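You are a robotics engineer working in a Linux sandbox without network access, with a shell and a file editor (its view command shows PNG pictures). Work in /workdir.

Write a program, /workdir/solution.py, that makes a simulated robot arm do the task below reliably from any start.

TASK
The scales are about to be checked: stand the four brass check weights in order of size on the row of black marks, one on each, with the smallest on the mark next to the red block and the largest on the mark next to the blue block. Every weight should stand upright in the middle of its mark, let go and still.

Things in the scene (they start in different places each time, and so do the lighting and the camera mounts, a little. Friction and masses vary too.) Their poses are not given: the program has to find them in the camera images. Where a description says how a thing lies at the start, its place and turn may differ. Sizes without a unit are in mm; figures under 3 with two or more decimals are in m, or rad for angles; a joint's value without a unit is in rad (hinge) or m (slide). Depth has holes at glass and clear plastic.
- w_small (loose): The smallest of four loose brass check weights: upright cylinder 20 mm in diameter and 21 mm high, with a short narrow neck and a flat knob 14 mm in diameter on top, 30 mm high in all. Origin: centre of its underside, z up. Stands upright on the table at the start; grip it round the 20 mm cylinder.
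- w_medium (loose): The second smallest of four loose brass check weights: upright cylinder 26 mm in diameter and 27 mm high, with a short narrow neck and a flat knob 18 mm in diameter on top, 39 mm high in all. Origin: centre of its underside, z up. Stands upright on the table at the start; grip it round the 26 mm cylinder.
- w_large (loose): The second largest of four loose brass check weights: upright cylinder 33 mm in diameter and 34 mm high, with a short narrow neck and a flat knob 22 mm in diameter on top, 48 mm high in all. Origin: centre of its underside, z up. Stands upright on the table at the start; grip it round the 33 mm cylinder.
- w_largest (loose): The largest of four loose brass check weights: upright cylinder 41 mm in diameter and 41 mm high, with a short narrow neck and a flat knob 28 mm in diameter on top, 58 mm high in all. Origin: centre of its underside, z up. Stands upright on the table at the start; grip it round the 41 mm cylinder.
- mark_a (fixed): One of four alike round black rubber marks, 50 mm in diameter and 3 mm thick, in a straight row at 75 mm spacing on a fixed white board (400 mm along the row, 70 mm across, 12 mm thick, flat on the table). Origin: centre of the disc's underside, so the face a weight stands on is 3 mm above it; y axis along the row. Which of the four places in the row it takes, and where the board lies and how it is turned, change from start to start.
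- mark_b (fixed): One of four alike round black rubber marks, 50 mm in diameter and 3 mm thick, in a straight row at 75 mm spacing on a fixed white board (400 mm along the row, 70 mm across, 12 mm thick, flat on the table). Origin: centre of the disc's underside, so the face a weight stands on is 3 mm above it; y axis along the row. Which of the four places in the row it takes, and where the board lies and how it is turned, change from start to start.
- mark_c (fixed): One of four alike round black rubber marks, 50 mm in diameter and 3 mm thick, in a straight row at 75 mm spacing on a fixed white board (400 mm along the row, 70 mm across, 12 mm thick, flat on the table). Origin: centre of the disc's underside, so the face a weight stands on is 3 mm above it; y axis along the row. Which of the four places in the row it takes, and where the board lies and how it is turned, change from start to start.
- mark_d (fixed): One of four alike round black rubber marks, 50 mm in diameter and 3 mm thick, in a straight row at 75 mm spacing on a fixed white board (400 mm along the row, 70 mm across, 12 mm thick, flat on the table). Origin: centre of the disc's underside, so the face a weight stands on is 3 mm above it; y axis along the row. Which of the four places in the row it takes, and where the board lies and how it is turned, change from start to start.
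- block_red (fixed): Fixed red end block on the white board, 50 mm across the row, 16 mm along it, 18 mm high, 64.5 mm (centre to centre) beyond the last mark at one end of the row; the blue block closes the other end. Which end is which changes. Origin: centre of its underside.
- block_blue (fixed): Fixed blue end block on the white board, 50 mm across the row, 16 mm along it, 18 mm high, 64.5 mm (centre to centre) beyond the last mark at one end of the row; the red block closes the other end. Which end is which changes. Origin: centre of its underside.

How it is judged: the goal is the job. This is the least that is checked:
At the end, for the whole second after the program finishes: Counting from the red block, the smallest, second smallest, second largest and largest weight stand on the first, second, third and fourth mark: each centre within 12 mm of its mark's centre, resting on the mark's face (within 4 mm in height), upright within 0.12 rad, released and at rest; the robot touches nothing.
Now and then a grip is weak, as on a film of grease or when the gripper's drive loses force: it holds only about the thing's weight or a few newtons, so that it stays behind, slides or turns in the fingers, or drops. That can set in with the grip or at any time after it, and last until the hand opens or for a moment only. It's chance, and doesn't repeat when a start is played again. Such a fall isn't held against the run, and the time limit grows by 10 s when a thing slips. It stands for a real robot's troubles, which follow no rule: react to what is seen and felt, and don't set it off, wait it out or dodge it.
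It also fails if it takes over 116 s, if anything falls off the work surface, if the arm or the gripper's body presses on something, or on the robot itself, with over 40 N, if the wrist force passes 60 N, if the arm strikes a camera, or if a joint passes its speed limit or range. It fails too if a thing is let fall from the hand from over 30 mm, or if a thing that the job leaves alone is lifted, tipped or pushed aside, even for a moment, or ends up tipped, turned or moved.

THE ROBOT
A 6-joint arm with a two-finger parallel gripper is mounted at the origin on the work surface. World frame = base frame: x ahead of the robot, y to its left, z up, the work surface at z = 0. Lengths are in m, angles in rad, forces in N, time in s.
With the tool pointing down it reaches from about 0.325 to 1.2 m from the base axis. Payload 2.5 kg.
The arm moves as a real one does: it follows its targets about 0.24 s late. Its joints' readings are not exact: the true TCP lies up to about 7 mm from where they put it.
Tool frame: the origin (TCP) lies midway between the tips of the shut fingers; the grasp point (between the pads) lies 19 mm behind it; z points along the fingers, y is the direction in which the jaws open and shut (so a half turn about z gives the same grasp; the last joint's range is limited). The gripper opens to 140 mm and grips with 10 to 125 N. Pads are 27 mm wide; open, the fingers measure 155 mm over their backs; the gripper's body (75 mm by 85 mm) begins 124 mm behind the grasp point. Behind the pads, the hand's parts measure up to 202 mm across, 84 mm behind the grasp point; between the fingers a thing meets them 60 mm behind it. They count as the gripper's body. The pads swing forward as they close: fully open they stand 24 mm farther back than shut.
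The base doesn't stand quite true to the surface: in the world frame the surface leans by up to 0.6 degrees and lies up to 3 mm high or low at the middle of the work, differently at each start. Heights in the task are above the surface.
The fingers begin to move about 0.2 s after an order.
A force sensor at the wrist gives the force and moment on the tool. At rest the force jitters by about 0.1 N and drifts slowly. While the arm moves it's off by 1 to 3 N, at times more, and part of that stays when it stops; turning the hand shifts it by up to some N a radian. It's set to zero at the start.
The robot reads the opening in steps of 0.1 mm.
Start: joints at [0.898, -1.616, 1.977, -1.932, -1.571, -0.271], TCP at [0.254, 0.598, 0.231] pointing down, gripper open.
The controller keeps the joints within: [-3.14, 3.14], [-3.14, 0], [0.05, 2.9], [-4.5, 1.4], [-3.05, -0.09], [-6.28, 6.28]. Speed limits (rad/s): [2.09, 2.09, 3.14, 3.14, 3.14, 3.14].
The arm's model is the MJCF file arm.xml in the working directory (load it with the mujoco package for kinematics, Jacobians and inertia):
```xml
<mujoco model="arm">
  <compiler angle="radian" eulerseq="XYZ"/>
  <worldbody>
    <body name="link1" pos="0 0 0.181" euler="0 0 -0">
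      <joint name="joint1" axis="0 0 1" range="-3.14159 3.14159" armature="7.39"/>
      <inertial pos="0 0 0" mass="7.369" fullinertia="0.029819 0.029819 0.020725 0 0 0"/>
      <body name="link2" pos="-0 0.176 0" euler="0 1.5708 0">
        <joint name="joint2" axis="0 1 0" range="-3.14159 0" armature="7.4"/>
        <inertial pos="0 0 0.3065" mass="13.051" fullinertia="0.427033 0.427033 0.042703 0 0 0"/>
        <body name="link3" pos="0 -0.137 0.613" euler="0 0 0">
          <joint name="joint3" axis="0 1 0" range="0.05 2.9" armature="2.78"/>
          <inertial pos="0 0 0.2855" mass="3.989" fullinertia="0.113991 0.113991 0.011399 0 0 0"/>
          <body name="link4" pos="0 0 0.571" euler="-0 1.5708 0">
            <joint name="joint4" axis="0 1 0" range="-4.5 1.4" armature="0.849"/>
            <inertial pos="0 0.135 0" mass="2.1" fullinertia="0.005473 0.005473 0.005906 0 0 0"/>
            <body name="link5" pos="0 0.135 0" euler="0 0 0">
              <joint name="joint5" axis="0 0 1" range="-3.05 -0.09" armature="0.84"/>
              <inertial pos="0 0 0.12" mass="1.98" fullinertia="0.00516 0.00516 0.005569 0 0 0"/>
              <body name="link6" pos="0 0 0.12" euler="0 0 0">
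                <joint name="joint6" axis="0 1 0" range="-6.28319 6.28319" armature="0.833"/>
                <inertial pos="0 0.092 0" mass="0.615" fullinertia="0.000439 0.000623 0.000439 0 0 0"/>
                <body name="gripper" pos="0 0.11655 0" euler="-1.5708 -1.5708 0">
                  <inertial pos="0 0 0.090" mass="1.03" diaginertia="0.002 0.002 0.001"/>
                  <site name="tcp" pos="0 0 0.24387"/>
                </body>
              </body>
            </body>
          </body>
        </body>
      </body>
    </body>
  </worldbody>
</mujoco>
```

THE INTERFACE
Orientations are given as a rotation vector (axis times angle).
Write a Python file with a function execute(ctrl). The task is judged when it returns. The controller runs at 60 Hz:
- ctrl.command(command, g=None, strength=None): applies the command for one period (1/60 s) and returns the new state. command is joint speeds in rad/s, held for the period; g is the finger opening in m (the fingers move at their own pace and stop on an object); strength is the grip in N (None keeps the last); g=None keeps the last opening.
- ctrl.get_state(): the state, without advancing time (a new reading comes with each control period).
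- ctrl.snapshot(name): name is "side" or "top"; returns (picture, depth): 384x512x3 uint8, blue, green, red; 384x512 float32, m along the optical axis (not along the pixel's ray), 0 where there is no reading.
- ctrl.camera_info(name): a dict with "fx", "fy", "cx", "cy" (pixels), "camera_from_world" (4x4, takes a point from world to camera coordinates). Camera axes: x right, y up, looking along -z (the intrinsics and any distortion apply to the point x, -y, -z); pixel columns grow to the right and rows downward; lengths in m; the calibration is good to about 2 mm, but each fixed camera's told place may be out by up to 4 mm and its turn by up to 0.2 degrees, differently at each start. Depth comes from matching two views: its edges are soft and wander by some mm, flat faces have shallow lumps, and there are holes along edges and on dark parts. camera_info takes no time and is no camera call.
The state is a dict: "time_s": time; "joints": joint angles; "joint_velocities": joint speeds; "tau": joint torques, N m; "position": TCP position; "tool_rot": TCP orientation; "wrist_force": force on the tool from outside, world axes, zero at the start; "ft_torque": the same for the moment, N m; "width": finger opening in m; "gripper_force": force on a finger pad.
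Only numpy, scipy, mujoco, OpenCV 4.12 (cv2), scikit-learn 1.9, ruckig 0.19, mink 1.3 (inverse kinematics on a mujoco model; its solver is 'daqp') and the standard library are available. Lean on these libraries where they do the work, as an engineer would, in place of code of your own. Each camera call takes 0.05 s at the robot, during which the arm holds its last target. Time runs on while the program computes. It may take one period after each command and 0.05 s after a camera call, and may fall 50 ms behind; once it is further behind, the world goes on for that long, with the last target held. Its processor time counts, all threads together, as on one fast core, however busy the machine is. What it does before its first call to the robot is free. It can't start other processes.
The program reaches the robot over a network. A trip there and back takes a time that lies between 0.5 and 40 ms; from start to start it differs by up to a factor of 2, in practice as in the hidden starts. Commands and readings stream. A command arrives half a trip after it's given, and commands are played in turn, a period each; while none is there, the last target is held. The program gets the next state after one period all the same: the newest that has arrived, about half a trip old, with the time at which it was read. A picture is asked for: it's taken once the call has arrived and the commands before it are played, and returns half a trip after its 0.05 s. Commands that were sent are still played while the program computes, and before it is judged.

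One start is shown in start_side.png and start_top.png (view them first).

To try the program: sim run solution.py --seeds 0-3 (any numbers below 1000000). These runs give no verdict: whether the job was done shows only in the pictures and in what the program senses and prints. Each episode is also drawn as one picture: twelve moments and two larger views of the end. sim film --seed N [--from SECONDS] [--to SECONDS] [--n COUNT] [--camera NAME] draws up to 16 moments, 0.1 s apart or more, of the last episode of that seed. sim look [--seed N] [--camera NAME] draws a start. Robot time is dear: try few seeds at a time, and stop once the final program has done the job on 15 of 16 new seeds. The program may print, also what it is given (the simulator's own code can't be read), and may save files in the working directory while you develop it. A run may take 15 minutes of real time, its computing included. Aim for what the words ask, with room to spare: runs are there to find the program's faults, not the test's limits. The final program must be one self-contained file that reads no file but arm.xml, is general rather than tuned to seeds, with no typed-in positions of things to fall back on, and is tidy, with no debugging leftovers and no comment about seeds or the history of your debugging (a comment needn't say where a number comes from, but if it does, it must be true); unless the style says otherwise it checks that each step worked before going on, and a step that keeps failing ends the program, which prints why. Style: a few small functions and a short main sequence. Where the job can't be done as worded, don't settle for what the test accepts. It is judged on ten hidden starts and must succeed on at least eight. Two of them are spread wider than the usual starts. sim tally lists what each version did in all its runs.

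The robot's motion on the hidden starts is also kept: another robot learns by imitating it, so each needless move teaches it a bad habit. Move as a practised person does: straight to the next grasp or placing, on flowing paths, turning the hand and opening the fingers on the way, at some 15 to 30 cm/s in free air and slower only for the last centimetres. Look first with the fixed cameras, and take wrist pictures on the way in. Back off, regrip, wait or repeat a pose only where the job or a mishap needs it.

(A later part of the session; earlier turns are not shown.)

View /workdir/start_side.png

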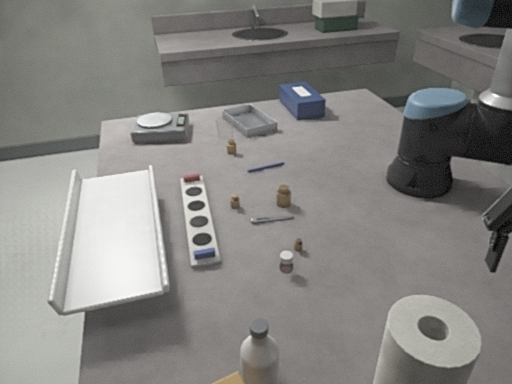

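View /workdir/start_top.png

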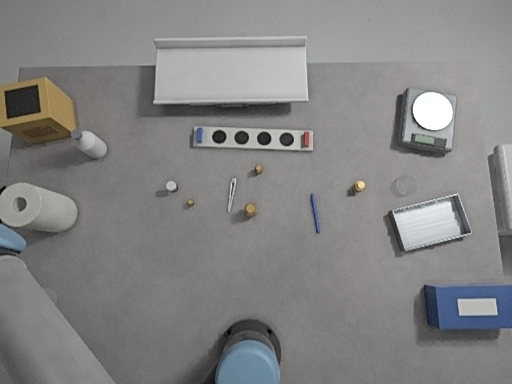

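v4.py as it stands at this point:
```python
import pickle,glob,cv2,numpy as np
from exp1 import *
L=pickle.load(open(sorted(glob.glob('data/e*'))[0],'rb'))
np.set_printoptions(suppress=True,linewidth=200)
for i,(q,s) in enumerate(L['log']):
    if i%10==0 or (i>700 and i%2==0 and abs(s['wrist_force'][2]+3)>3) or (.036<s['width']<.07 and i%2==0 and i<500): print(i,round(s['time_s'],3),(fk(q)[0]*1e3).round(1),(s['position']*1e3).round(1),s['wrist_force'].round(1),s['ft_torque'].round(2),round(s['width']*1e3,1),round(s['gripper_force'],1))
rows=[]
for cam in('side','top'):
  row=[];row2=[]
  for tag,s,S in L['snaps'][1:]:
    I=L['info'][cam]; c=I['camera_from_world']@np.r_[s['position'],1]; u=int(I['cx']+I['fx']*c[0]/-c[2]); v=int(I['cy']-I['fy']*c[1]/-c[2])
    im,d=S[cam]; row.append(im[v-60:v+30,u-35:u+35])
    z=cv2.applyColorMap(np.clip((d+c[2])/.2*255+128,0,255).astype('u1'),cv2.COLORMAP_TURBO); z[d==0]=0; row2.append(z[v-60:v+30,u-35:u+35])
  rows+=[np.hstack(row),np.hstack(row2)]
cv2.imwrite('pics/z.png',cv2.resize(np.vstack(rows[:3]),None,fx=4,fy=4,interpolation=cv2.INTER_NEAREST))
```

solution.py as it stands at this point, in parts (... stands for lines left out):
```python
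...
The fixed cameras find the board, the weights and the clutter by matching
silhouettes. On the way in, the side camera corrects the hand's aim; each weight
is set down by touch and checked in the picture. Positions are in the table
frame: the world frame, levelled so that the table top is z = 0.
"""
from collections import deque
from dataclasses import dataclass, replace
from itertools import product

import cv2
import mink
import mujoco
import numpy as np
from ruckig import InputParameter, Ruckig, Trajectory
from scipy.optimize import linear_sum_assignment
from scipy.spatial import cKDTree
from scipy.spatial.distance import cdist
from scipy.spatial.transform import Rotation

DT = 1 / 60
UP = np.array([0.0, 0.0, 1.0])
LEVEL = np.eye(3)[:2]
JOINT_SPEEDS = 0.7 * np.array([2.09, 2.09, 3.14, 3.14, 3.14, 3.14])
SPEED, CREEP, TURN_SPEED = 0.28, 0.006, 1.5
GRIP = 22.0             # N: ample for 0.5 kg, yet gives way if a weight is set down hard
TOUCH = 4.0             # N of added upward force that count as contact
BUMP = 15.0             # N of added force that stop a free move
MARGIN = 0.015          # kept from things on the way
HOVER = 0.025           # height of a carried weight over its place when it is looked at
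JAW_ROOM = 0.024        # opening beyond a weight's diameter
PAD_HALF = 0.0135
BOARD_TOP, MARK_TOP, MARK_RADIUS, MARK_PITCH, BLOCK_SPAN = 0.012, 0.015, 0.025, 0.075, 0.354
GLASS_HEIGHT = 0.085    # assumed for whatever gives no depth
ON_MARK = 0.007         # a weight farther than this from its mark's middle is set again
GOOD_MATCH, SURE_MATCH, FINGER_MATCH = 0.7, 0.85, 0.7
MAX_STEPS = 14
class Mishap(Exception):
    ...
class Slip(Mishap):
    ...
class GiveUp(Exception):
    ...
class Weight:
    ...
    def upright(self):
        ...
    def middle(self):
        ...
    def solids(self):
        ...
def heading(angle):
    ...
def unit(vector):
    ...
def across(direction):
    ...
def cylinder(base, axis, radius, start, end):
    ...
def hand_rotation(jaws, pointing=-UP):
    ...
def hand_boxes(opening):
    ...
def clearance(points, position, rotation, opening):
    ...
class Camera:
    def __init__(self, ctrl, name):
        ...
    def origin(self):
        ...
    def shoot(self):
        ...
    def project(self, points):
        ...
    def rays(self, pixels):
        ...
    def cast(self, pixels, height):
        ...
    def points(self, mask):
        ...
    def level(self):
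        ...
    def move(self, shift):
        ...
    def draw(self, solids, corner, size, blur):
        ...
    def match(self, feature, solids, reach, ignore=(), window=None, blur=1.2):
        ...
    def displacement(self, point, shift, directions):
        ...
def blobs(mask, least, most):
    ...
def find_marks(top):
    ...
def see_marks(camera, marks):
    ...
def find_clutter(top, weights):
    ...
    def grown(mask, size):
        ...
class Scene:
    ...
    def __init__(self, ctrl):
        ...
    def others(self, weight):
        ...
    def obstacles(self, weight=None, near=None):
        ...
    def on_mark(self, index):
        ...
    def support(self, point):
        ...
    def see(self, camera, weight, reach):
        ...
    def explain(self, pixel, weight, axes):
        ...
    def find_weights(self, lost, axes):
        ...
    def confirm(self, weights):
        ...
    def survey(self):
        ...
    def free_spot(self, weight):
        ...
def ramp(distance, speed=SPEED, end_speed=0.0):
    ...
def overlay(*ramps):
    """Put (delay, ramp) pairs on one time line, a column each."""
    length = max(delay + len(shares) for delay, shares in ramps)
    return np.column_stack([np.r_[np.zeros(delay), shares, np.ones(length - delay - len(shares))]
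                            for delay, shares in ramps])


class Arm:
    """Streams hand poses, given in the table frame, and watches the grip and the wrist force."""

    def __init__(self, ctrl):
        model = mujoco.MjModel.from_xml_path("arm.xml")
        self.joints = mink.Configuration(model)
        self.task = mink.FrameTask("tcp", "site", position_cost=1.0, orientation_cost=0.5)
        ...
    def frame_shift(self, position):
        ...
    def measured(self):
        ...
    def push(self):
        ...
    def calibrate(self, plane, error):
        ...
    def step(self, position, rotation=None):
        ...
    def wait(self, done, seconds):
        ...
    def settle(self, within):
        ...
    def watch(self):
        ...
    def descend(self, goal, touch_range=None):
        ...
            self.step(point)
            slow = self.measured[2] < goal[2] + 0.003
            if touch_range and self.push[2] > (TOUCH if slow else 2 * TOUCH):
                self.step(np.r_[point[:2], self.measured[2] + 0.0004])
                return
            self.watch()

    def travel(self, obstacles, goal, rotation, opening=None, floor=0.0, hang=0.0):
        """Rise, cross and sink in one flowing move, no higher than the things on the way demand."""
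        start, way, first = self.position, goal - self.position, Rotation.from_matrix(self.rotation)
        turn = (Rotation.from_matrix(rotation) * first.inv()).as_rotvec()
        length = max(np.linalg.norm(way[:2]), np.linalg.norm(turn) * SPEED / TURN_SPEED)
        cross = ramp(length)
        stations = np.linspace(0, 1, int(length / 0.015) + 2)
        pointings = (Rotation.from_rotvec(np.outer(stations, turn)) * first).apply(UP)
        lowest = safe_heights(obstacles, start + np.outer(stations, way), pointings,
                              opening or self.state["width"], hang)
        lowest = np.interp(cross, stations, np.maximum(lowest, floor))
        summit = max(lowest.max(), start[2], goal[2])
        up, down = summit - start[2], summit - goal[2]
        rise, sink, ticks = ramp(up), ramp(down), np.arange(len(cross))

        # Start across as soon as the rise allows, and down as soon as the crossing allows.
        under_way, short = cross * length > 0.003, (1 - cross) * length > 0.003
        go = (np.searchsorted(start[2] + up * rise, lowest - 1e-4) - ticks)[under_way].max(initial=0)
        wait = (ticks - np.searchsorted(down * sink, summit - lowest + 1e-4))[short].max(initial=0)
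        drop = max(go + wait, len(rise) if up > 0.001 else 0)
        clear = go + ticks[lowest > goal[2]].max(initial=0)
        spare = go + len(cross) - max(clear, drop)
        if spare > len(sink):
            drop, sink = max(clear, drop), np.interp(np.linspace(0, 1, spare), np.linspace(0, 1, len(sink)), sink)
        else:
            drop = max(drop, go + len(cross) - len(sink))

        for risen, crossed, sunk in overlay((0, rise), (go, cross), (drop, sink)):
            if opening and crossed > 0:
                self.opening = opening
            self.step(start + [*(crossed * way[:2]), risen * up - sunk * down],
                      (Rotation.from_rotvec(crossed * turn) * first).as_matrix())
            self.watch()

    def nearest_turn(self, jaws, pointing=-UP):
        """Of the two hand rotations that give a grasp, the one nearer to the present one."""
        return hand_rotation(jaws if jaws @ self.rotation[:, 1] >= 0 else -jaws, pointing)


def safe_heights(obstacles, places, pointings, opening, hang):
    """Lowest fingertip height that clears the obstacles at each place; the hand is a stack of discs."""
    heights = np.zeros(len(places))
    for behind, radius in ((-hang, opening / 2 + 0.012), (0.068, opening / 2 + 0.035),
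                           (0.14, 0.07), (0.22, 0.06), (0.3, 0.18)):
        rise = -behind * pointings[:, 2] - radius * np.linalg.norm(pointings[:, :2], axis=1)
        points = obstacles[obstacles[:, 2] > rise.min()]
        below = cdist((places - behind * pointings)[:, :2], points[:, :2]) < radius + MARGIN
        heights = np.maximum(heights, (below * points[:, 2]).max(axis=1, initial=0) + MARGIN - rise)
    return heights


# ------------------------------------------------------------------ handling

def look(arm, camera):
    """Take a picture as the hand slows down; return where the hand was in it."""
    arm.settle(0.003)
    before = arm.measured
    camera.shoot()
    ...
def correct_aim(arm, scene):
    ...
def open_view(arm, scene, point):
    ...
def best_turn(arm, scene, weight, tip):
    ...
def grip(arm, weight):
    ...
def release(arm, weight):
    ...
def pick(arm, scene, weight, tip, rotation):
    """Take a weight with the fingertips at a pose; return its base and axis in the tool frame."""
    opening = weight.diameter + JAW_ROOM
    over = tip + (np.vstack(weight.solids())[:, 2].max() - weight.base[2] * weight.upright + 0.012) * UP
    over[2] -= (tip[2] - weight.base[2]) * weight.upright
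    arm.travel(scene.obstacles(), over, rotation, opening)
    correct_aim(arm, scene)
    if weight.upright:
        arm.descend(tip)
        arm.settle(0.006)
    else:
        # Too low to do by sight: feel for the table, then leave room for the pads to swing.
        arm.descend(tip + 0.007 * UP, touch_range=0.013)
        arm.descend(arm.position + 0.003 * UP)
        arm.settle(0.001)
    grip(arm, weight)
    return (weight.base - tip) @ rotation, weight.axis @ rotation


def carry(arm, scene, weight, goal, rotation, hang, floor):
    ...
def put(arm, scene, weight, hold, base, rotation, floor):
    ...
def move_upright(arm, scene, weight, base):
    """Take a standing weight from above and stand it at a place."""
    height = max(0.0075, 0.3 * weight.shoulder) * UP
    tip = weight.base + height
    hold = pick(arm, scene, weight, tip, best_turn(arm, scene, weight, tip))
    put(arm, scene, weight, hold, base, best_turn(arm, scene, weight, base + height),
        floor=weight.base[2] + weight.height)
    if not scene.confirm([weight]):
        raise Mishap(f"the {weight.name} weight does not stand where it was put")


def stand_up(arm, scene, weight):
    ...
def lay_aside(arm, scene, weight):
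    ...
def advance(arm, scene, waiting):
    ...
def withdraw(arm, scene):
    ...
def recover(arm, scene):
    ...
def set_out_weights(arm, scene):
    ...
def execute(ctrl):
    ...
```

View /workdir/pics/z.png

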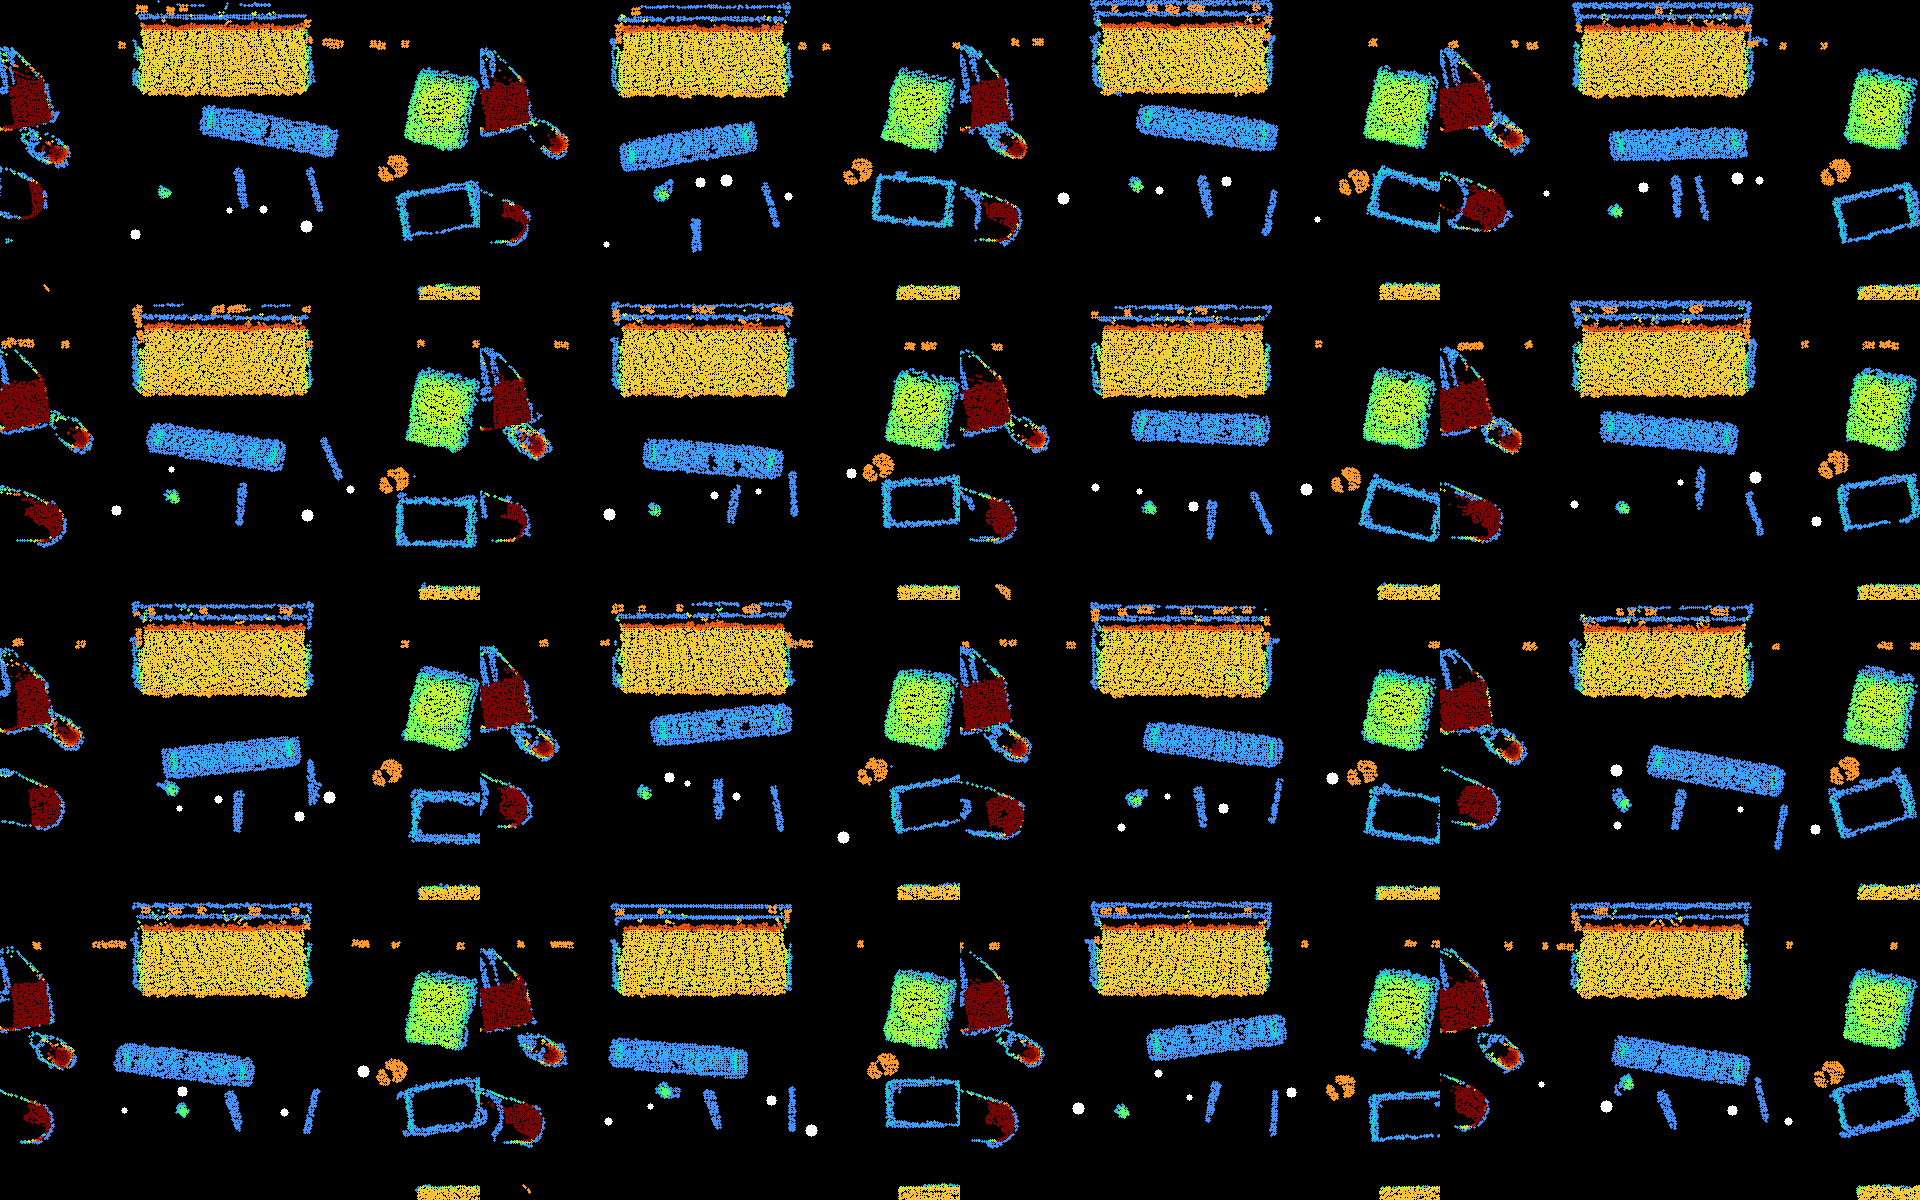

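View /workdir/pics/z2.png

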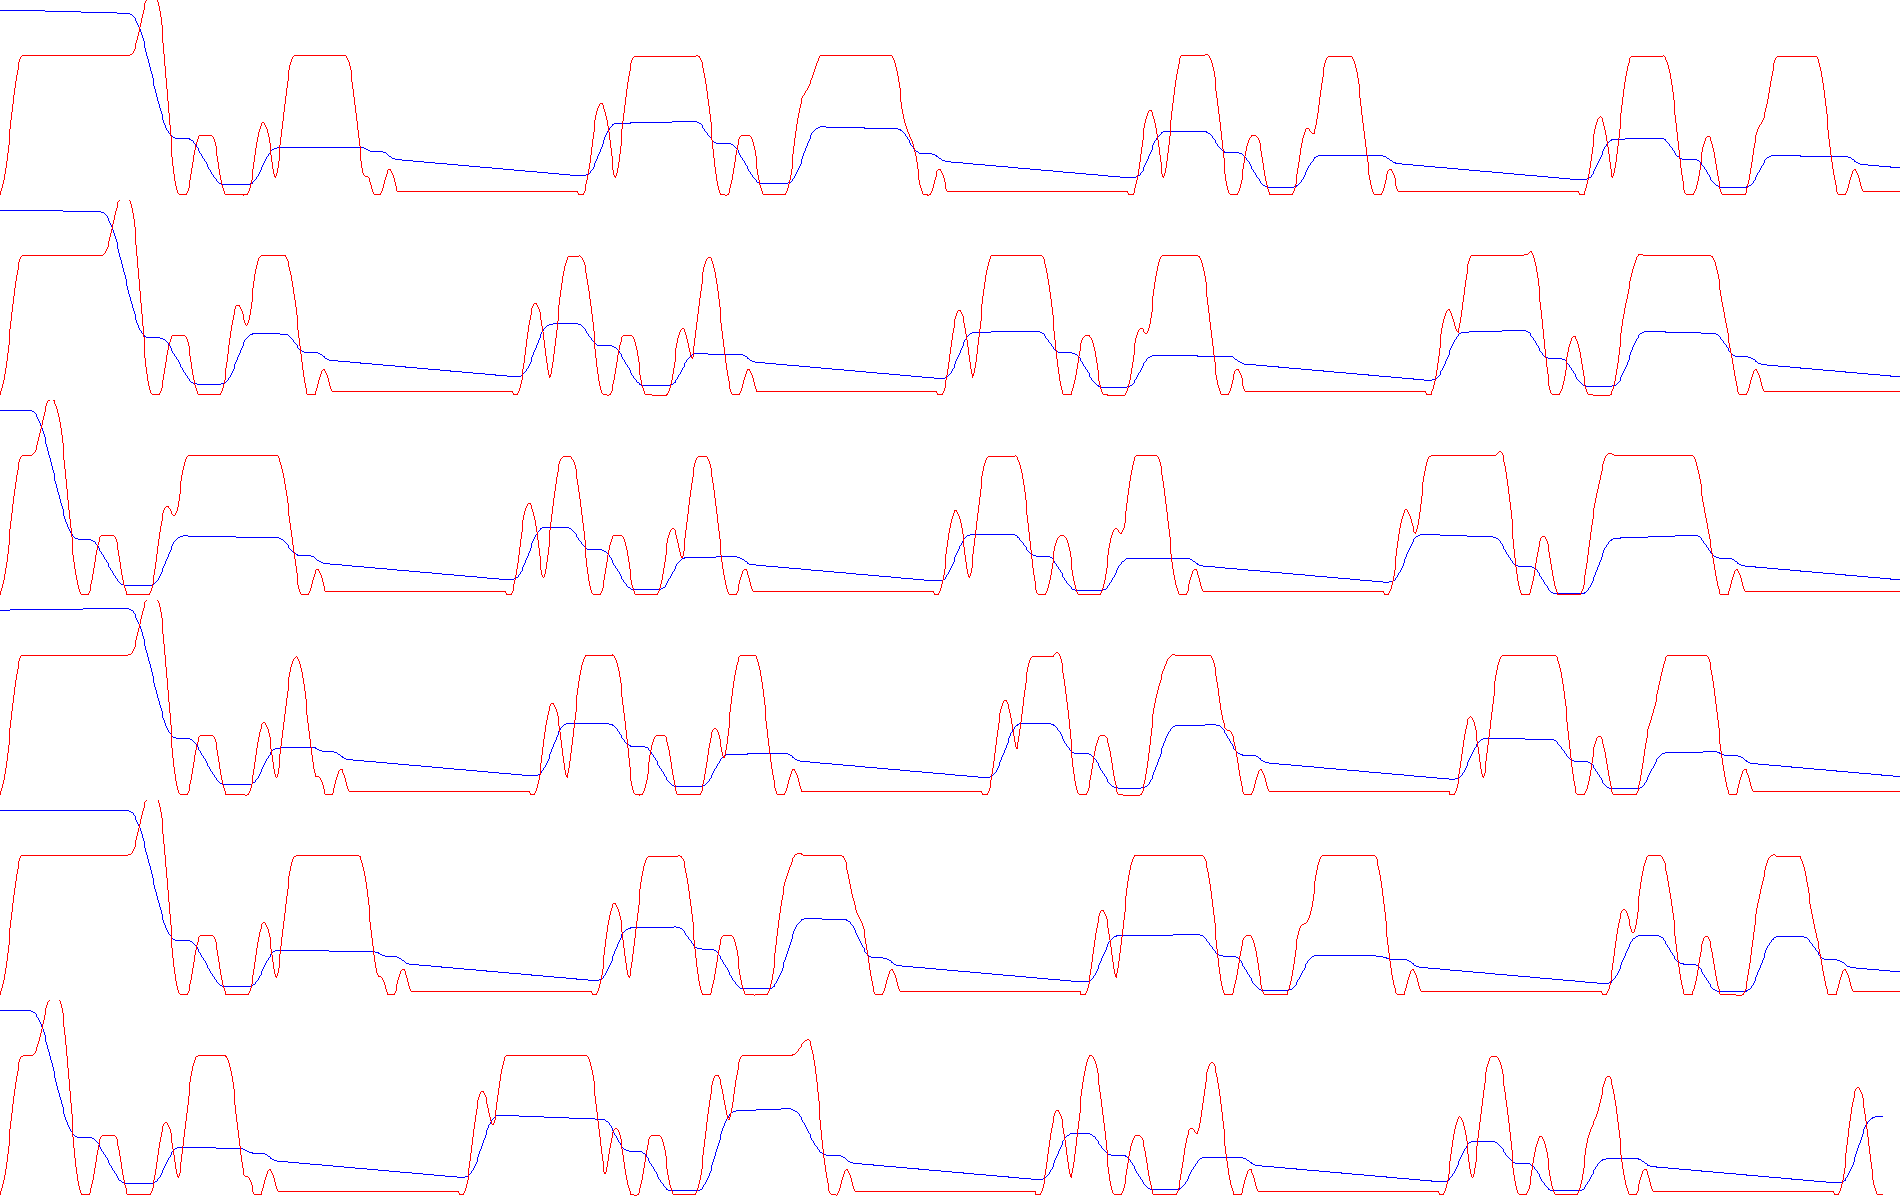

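```bash
cd /workdir; python - <<'E'
s=open('solution.py').read()
a=s.index("    def travel(self"); b=s.index("    def nearest_turn")
s=s[:a]+'''    def travel(self, obstacles, goal, rotation, opening=None, floor=0.0, hang=0.0):
        """Move in one arc over the things on the way, turning the hand and setting the fingers."""
        start, first = self.position, Rotation.from_matrix(self.rotation)
        turn = (Rotation.from_matrix(rotation) * first.inv()).as_rotvec()
        length = max(np.linalg.norm((goal - start)[:2]), np.linalg.norm(turn) * SPEED / TURN_SPEED)
        stations = np.linspace(0, 1, int(length / 0.015) + 2)
        pointings = (Rotation.from_rotvec(np.outer(stations, turn)) * first).apply(UP)
        lowest = safe_heights(obstacles, route(start, goal, stations), pointings,
                              opening or self.state["width"], hang)
        shares, heights = arc(length, start[2], goal[2], stations, np.maximum(lowest, floor))
        rotations = (Rotation.from_rotvec(np.outer(shares, turn)) * first).as_matrix()
        for share, place, height, turned in zip(shares, route(start, goal, shares), heights, rotations):
            if opening and share > 0:
                self.opening = opening
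            self.step(np.r_[place, height], turned)
            self.watch()

'''+s[b:]
a=s.index("def safe_heights"); b=s.index("# ------------------------------------------------------------------ handling")
new=s[a:b].replace("(places - behind * pointings)[:, :2]","places - behind * pointings[:, :2]")
s=s[:a]+s[b:]
s=s.replace("class Arm:",'''def route(start, goal, shares):
    """Ground track between two points: straight, or bowed outward where it would pass near the base."""
    line = np.linspace(start[:2], goal[:2], 21)
    radii = np.linalg.norm(line, axis=1)
    bow = unit(line[radii.argmin()]) * max(min(0.38, radii[0], radii[-1]) - radii.min(), 0)
    return start[:2] + np.outer(shares, (goal - start)[:2]) + np.outer(4 * shares * (1 - shares), bow)


'''+new+'''def arc(length, first, last, stations, lowest):
    """Blend a rise, a crossing and a descent: the share crossed and the height at each period."""
    if length < 0.006:
        shares = ramp(max(abs(last - first), length))
        return shares, first + shares * (last - first)
    cross = ramp(length)
    lowest = np.interp(cross, stations, lowest)
    summit = max(lowest.max() + 0.012, first, last)
    rise, sink, ticks = ramp(summit - first), ramp(summit - last), np.arange(len(cross))
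    lowest[np.minimum(cross, 1 - cross) * length < 0.003] = 0
    go = (np.searchsorted(first + (summit - first) * rise, lowest) - ticks).max(initial=0)
    for drop in count(len(rise) if summit > first else 0, 3):
        span = max(len(sink), go + len(cross) - drop)
        slowed = np.interp(np.linspace(0, 1, span), np.linspace(0, 1, len(sink)), sink)
        risen, shares, sunk = overlay((0, rise), (go, cross), (drop, slowed)).T
        heights = first + risen * (summit - first) - sunk * (summit - last)
        if (heights[go + ticks] >= lowest).all() or drop > go + len(cross):
            return shares, heights


class Arm:''').replace("import product","import count, product")
a=s.index("    over = tip + (np.vstack"); b=s.index("    arm.travel(scene.obstacles(), over")
s=s[:a]+"    over = np.r_[tip[:2], np.vstack(weight.solids())[:, 2].max() + MARGIN + 0.001]\n"+s[b:]
s=s.replace("floor=weight.base[2] + weight.height)","floor=weight.base[2] + weight.shoulder)")
s=s.replace("SPEED, CREEP, TURN_SPEED = 0.28","SPEED, CREEP, TURN_SPEED = 0.27")
open('solution.py','w').write(s)
E
cat > instr.py <<'E'

# ---- development instrumentation
import pickle
np.set_printoptions(suppress=True,precision=1,linewidth=200)
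LOG={'st':[],'pics':[]}; G={}
def T(): return '%5.1f'%G['arm'].state['time_s']
_step=Arm.step
def step(s,p,r=None):
    G['arm']=s; _step(s,p,r); st=s.state
    LOG['st'].append([st['time_s'],*p,*s.measured,*st['wrist_force'],st['width'],st['gripper_force']])
Arm.step=step
_match=Camera.match
def match(s,f,solids,reach,ignore=(),window=None,blur=1.2):
    sh,sc=_match(s,f,solids,reach,ignore,window,blur)
    if 'arm' in G and reach>3:
        c=np.clip((s.project(np.vstack(solids if window is None else [window])).mean(0)-24).astype(int),0,[512-48,384-48])
        t=cv2.resize(cv2.convertScaleAbs(s.image[c[1]:c[1]+48,c[0]:c[0]+48]),None,fx=3,fy=3,interpolation=cv2.INTER_NEAREST)
        for so in solids: cv2.polylines(t,[cv2.convexHull(((s.project(so)+sh-c+.5)*3).astype('i4'))],True,(0,0,255))
        cv2.putText(t,'%s %.2f'%(T(),sc),(0,12),0,.45,(0,255,255)); LOG['pics'].append(t)
        G['line']=G.get('line','')+' %s%s%.2f'%('F' if window is not None else 'C' if reach==4 else 'H',sh,sc)
    return sh,sc
Camera.match=match
_desc=Arm.descend
def descend(s,goal,touch_range=None):
    _desc(s,goal,touch_range)
    if touch_range: G['line']=G.get('line','')+' touch %.1f/%.1f F%.0f'%((goal[2]-s.measured[2])*1e3,touch_range*1e3,s.push[2])
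Arm.descend=descend
_adv=advance
def advance(arm,scene,waiting):
    G['scene']=scene
    try: _adv(arm,scene,waiting)
    finally: print(T(),waiting,'err',arm.error*1e3,G.pop('line',''))
_survey=Scene.survey
def survey(s):
    try: _survey(s)
    finally:
        LOG.setdefault('surveys',[]).append({n:(c.image.copy(),c.depth.copy(),c.matrix.copy(),c.brass.copy()) for n,c in(('top',s.top),('side',s.side))}|{'w':[(w.base,w.axis) for w in s.weights],'marks':s.marks})
        print(T(),'survey',[(None if w.base is None else (w.base*1e3).round().tolist(),w.axis.round(2).tolist()) for w in s.weights])
Scene.survey=survey
_exec=execute
def execute(ctrl):
    key='%08d'%(abs(ctrl.camera_info('top')['camera_from_world'][2,3])*1e7)
    try:
        _exec(WRAP(ctrl) if 'WRAP' in globals() else ctrl); print(T(),G.pop('line',''))
        arm,sc=G['arm'],G['scene']; arm.grasp_width=None
        if MEASURE:
            withdraw(arm,sc); arm.travel(sc.obstacles(),np.array([.3,.45,.26]),arm.rotation,floor=.1); arm.settle(.02); sc.top.shoot()
            print('FINAL',*['%s %.2f'%((p.base-m)[:2]*1e3,s) for w,m in zip(sc.weights,sc.marks) for p,s in [sc.see(sc.top,replace(w,base=m,axis=UP),3)]])
    finally:
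        pickle.dump(LOG,open(f'data/L{key}.pkl','wb')); print('KEY',key)
MEASURE=True
E
cat > show.py <<'E'
import sys,pickle,cv2,numpy as np
rows=[]
for k in sys.argv[1:]:
    P=pickle.load(open(f'data/L{k}.pkl','rb'))['pics']
    for i in range(0,len(P),12): r=P[i:i+12]; rows.append(np.hstack(r+[r[0]*0]*(12-len(r))))
cv2.imwrite('pics/z.png',np.vstack(rows))
E
cat solution.py instr.py > dev.py; timeout 900 sim run dev.py --seeds 0-1 | tee out.txt; python show.py $(awk '/KEY/{print $2}' out.txt)
```

View /workdir/pics/z.png

```text
seed 0: stopped at 116.01 s: out of time (116.01 s, 2.26 s of it while the program computed)
  peaks (forces smoothed over 0.04 s; joint_speed as a share of its limit): {'wrist_N': 17.19, 'joint_speed': 0.47}
  printed:
     10.0 [3, 2, 1, 0] err [ 2.1  1.4 -3.9]  F[-0.6  1.4]0.82 H[1.3 0.9]0.95 touch 6.5/12.2 F8 C[0.3 0.7]0.96
     19.3 [2, 1, 0] err [-4.3  1.   0.8]  F[ 3.  -2.2]0.73 H[-1.2  1.5]0.95 touch 7.4/13.6 F9 C[ 0.  -1.4]0.91
     26.3 [1, 0] err [ 0.8  1.1 -2. ]  F[-1.8  1. ]0.80 H[0.4 0.4]0.90 touch 4.8/10.4 F8 C[-0.2 -1.5]0.83
    26.3 s: the second smallest weight does not stand where it was put
     30.8 survey [([422.0, 32.0, -0.0], [0.0, 0.0, 1.0]), ([648.0, -136.0, 28.0], [0.5, 0.87, 0.0]), ([668.0, -47.0, 15.0], [0.0, 0.0, 1.0]), ([683.0, 25.0, 15.0], [0.0, 0.0, 1.0])]
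     44.1 [1, 0] err [ 0.8  1.1 -2. ]  C[ 0.2 -0.4]0.97 C[-0.1 -1.5]0.88 F[-0.3 -0.8]0.68 touch 9.2/13.0 F7 H[0.2 6.9]0.33 touch 15.7/20.0 F9
     57.0 [1, 0] err [ 2.1  1.3 -3.1]  F[-0.4  0.4]0.89 touch 11.4/13.0 F6 H[ 3.3 -0.5]0.77 touch 15.4/17.0 F-0 C[-2.2  1.9]0.80
    57.0 s: the second smallest weight did not stand up
     61.2 survey [([423.0, 32.0, -0.0], [0.0, 0.0, 1.0]), ([479.0, -116.0, 13.0], [0.94, -0.34, 0.0]), ([667.0, -47.0, 15.0], [0.0, 0.0, 1.0]), ([683.0, 25.0, 15.0], [0.0, 0.0, 1.0])]
     76.7 [1, 0] err [ 2.8  0.8 -2.6]  C[ 0.2 -0.3]0.98 C[-3.4  1.4]0.80 F[-0.3 -0.2]0.89 touch 11.0/13.0 F6 H[ 1.8 -1.6]0.82 touch 15.4/17.0 F0 C[0.1 1.9]0.91
    76.7 s: the second smallest weight did not stand up
     80.9 survey [([422.0, 32.0, -0.0], [0.0, 0.0, 1.0]), ([501.0, -118.0, -0.0], [0.0, 0.0, 1.0]), ([667.0, -47.0, 15.0], [0.0, 0.0, 1.0]), ([683.0, 25.0, 15.0], [0.0, 0.0, 1.0])]
     89.2 [1, 0] err [ 0.9  0.9 -1.9]  C[ 0.3 -0.3]0.98 C[-0.2  0.7]0.97 C[-1.5 -1.6]0.93 F[ 0.6 -0.2]0.73 H[0.2 0.2]0.90 touch 4.2/9.7 F9 C[-0.4 -1.8]0.84
    89.2 s: the second smallest weight does not stand where it was put
     93.7 survey [([422.0, 32.0, -0.0], [0.0, 0.0, 1.0]), ([656.0, -123.0, 15.0], [0.0, 0.0, 1.0]), ([667.0, -47.0, 15.0], [0.0, 0.0, 1.0]), ([683.0, 25.0, 15.0], [0.0, 0.0, 1.0])]
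    103.6 [0] err [-1.   0.5 -0.3]  C[ 0.2 -0.3]0.97 C[-0.2 -1.7]0.86 F[ 0.7 -0.7]0.86 H[-0.7  0.3]0.82 touch 12.2/17.9 F7 C[-0.1  1.7]0.85
    103.6 s: the smallest weight does not stand where it was put
    108.3 survey [([639.0, -207.0, 25.0], [0.64, 0.77, 0.0]), ([654.0, -103.0, 28.0], [0.17, -0.98, 0.0]), ([667.0, -47.0, 15.0], [0.0, 0.0, 1.0]), ([683.0, 25.0, 15.0], [0.0, 0.0, 1.0])]
    116.0 [1, 0] err [-1.   0.5 -0.3]  C[-0.2  2. ]0.86 F[-1.1  0.4]0.63 touch 7.9/13.0 F5
    KEY 10701479
seed 1: stopped at 114.98 s: the program stopped with an error, or used up its computing time (114.98 s, 4.67 s of it while the program computed)
  peaks (forces smoothed over 0.04 s; joint_speed as a share of its limit): {'wrist_N': 18.75, 'joint_speed': 0.47}
  printed:
    Traceback (most recent call last):
      File "/workdir/dev.py", line 835, in execute
        withdraw(arm,sc); arm.travel(sc.obstacles(),np.array([.3,.45,.26]),arm.rotation,floor=.1); arm.settle(.02); sc.top.shoot()
        ~~~~~~~~^^^^^^^^
      File "/workdir/dev.py", line 739, in withdraw
        arm.travel(scene.obstacles(), np.r_[arm.position[:2], max(arm.position[2], 0.1)], arm.rotation)
        ~~~~~~~~~~^^^^^^^^^^^^^^^^^^^^^^^^^^^^^^^^^^^^^^^^^^^^^^^^^^^^^^^^^^^^^^^^^^^^^^^^^^^^^^^^^^^^^
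      File "/workdir/dev.py", line 551, in travel
        self.watch()
        ~~~~~~~~~~^^
      File "/workdir/dev.py", line 514, in watch
        raise Mishap("the hand bumped into something")
    program.Mishap: the hand bumped into something
      5.6 [3, 2, 1, 0] err [0. 0. 0.]  F[2.  0.8]0.63
    5.6 s: the hand bumped into something
     13.8 [3, 2, 1, 0] err [0. 0. 0.]  touch 2.1/12.0 F9 C[ 0.7 -0.4]0.96 C[ 0.6 -0.3]0.97 C[ 0.5 -0.7]0.97 C[2.2 0.3]0.96 F[1.8 0.9]0.63 H[3.2 0.5]0.96 touch 5.7/10.9 F10 C[0.  0.5]0.95
     20.5 [2, 1, 0] err [-5.4  2.  -0.6]  F[2.2 0.2]0.75 H[0.8 0.8]0.95 touch 6.3/11.6 F10 C[-0.7  1. ]0.93
     28.1 [1, 0] err [-2.4  1.7 -1.4]  F[-0.9  0.3]0.76 H[ 1.4 -0.6]0.90 touch 3.9/9.0 F8 C[0. 1.]0.88
     38.5 [0] err [-8.9  2.7  2.2]  F[ 3.2 -1.5]0.74 H[-1.1  2. ]0.83 touch 17.2/23.2 F9 C[0.3 2.3]0.84
    38.5 s: the smallest weight does not stand where it was put
     42.6 survey [([632.0, 1.0, 25.0], [0.5, -0.87, 0.0]), ([623.0, 79.0, 28.0], [-0.0, -1.0, 0.0]), ([609.0, 133.0, 15.0], [0.0, 0.0, 1.0]), ([599.0, 206.0, 15.0], [0.0, 0.0, 1.0])]
     49.2 [1, 0] err [-8.9  2.7  2.2]  C[-0.1  2.2]0.91 F[-1.6 -0.2]0.58 touch 7.8/13.0 F7
    49.2 s: the hand bumped into something
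     52.9 survey [([632.0, 1.0, 25.0], [0.5, -0.87, 0.0]), ([623.0, 78.0, 28.0], [-0.0, -1.0, 0.0]), ([609.0, 133.0, 15.0], [0.0, 0.0, 1.0]), ([599.0, 206.0, 15.0], [0.0, 0.0, 1.0])]
     67.0 [1, 0] err [-8.9  2.7  2.2]  F[-3.5  0.4]0.37 touch 10.3/13.0 F6 H[-1.8 -1.8]0.86 touch 7.4/9.0 F0 C[0. 0.]0.00
    67.0 s: the second smallest weight did not stand up
     70.6 survey [([640.0, -25.0, 25.0], [0.0, 1.0, 0.0]), ([626.0, 78.0, 28.0], [-0.17, -0.98, 0.0]), ([609.0, 133.0, 15.0], [0.0, 0.0, 1.0]), ([599.0, 206.0, 15.0], [0.0, 0.0, 1.0])]
     84.9 [1, 0] err [-8.9  2.7  2.2]  F[-3.1  0.8]0.37 touch 10.4/13.0 F5 H[-2.  -0.4]0.93 touch 7.4/9.0 F0 C[-1.   3.1]0.89
    84.9 s: the second smallest weight did not stand up
     88.5 survey [([641.0, 3.0, 25.0], [-0.17, -0.98, 0.0]), ([625.0, 64.0, 15.0], [0.0, 0.0, 1.0]), ([609.0, 133.0, 15.0], [0.0, 0.0, 1.0]), ([599.0, 206.0, 15.0], [0.0, 0.0, 1.0])]
     94.6 [0] err [-8.9  2.7  2.2]  F[-1.9  0.3]0.58 touch 7.1/13.0 F7
    94.6 s: the hand bumped into something
    94.6 s: the hand bumped into something
     98.6 survey [([637.0, 3.0, 25.0], [0.17, -0.98, 0.0]), ([625.0, 64.0, 15.0], [0.0, 0.0, 1.0]), ([609.0, 133.0, 15.0], [0.0, 0.0, 1.0]), ([599.0, 206.0, 15.0], [0.0, 0.0, 1.0])]
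    104.8 [0] err [-8.9  2.7  2.2]  F[-1.9 -0.2]0.65 touch 9.1/13.0 F7
    104.8 s: the hand bumped into something
    104.8 s: the hand bumped into something
    108.8 survey [([637.0, 3.0, 25.0], [0.17, -0.98, 0.0]), ([625.0, 64.0, 15.0], [0.0, 0.0, 1.0]), ([609.0, 133.0, 15.0], [0.0, 0.0, 1.0]), ([599.0, 206.0, 15.0], [0.0, 0.0, 1.0])]
    114.9 [0] err [-8.9  2.7  2.2]  F[-1.9 -0.2]0.65 touch 7.1/13.0 F10
    114.9 s: the hand bumped into something
    114.9 s: the hand bumped into something
    Stopped: too many steps have failed.
    114.9 
    KEY 10930518
seed 0 drawn, picture: /workdir/pics/film_20_0.png
seed 1 drawn, picture: /workdir/pics/film_20_1.png
2 run
```

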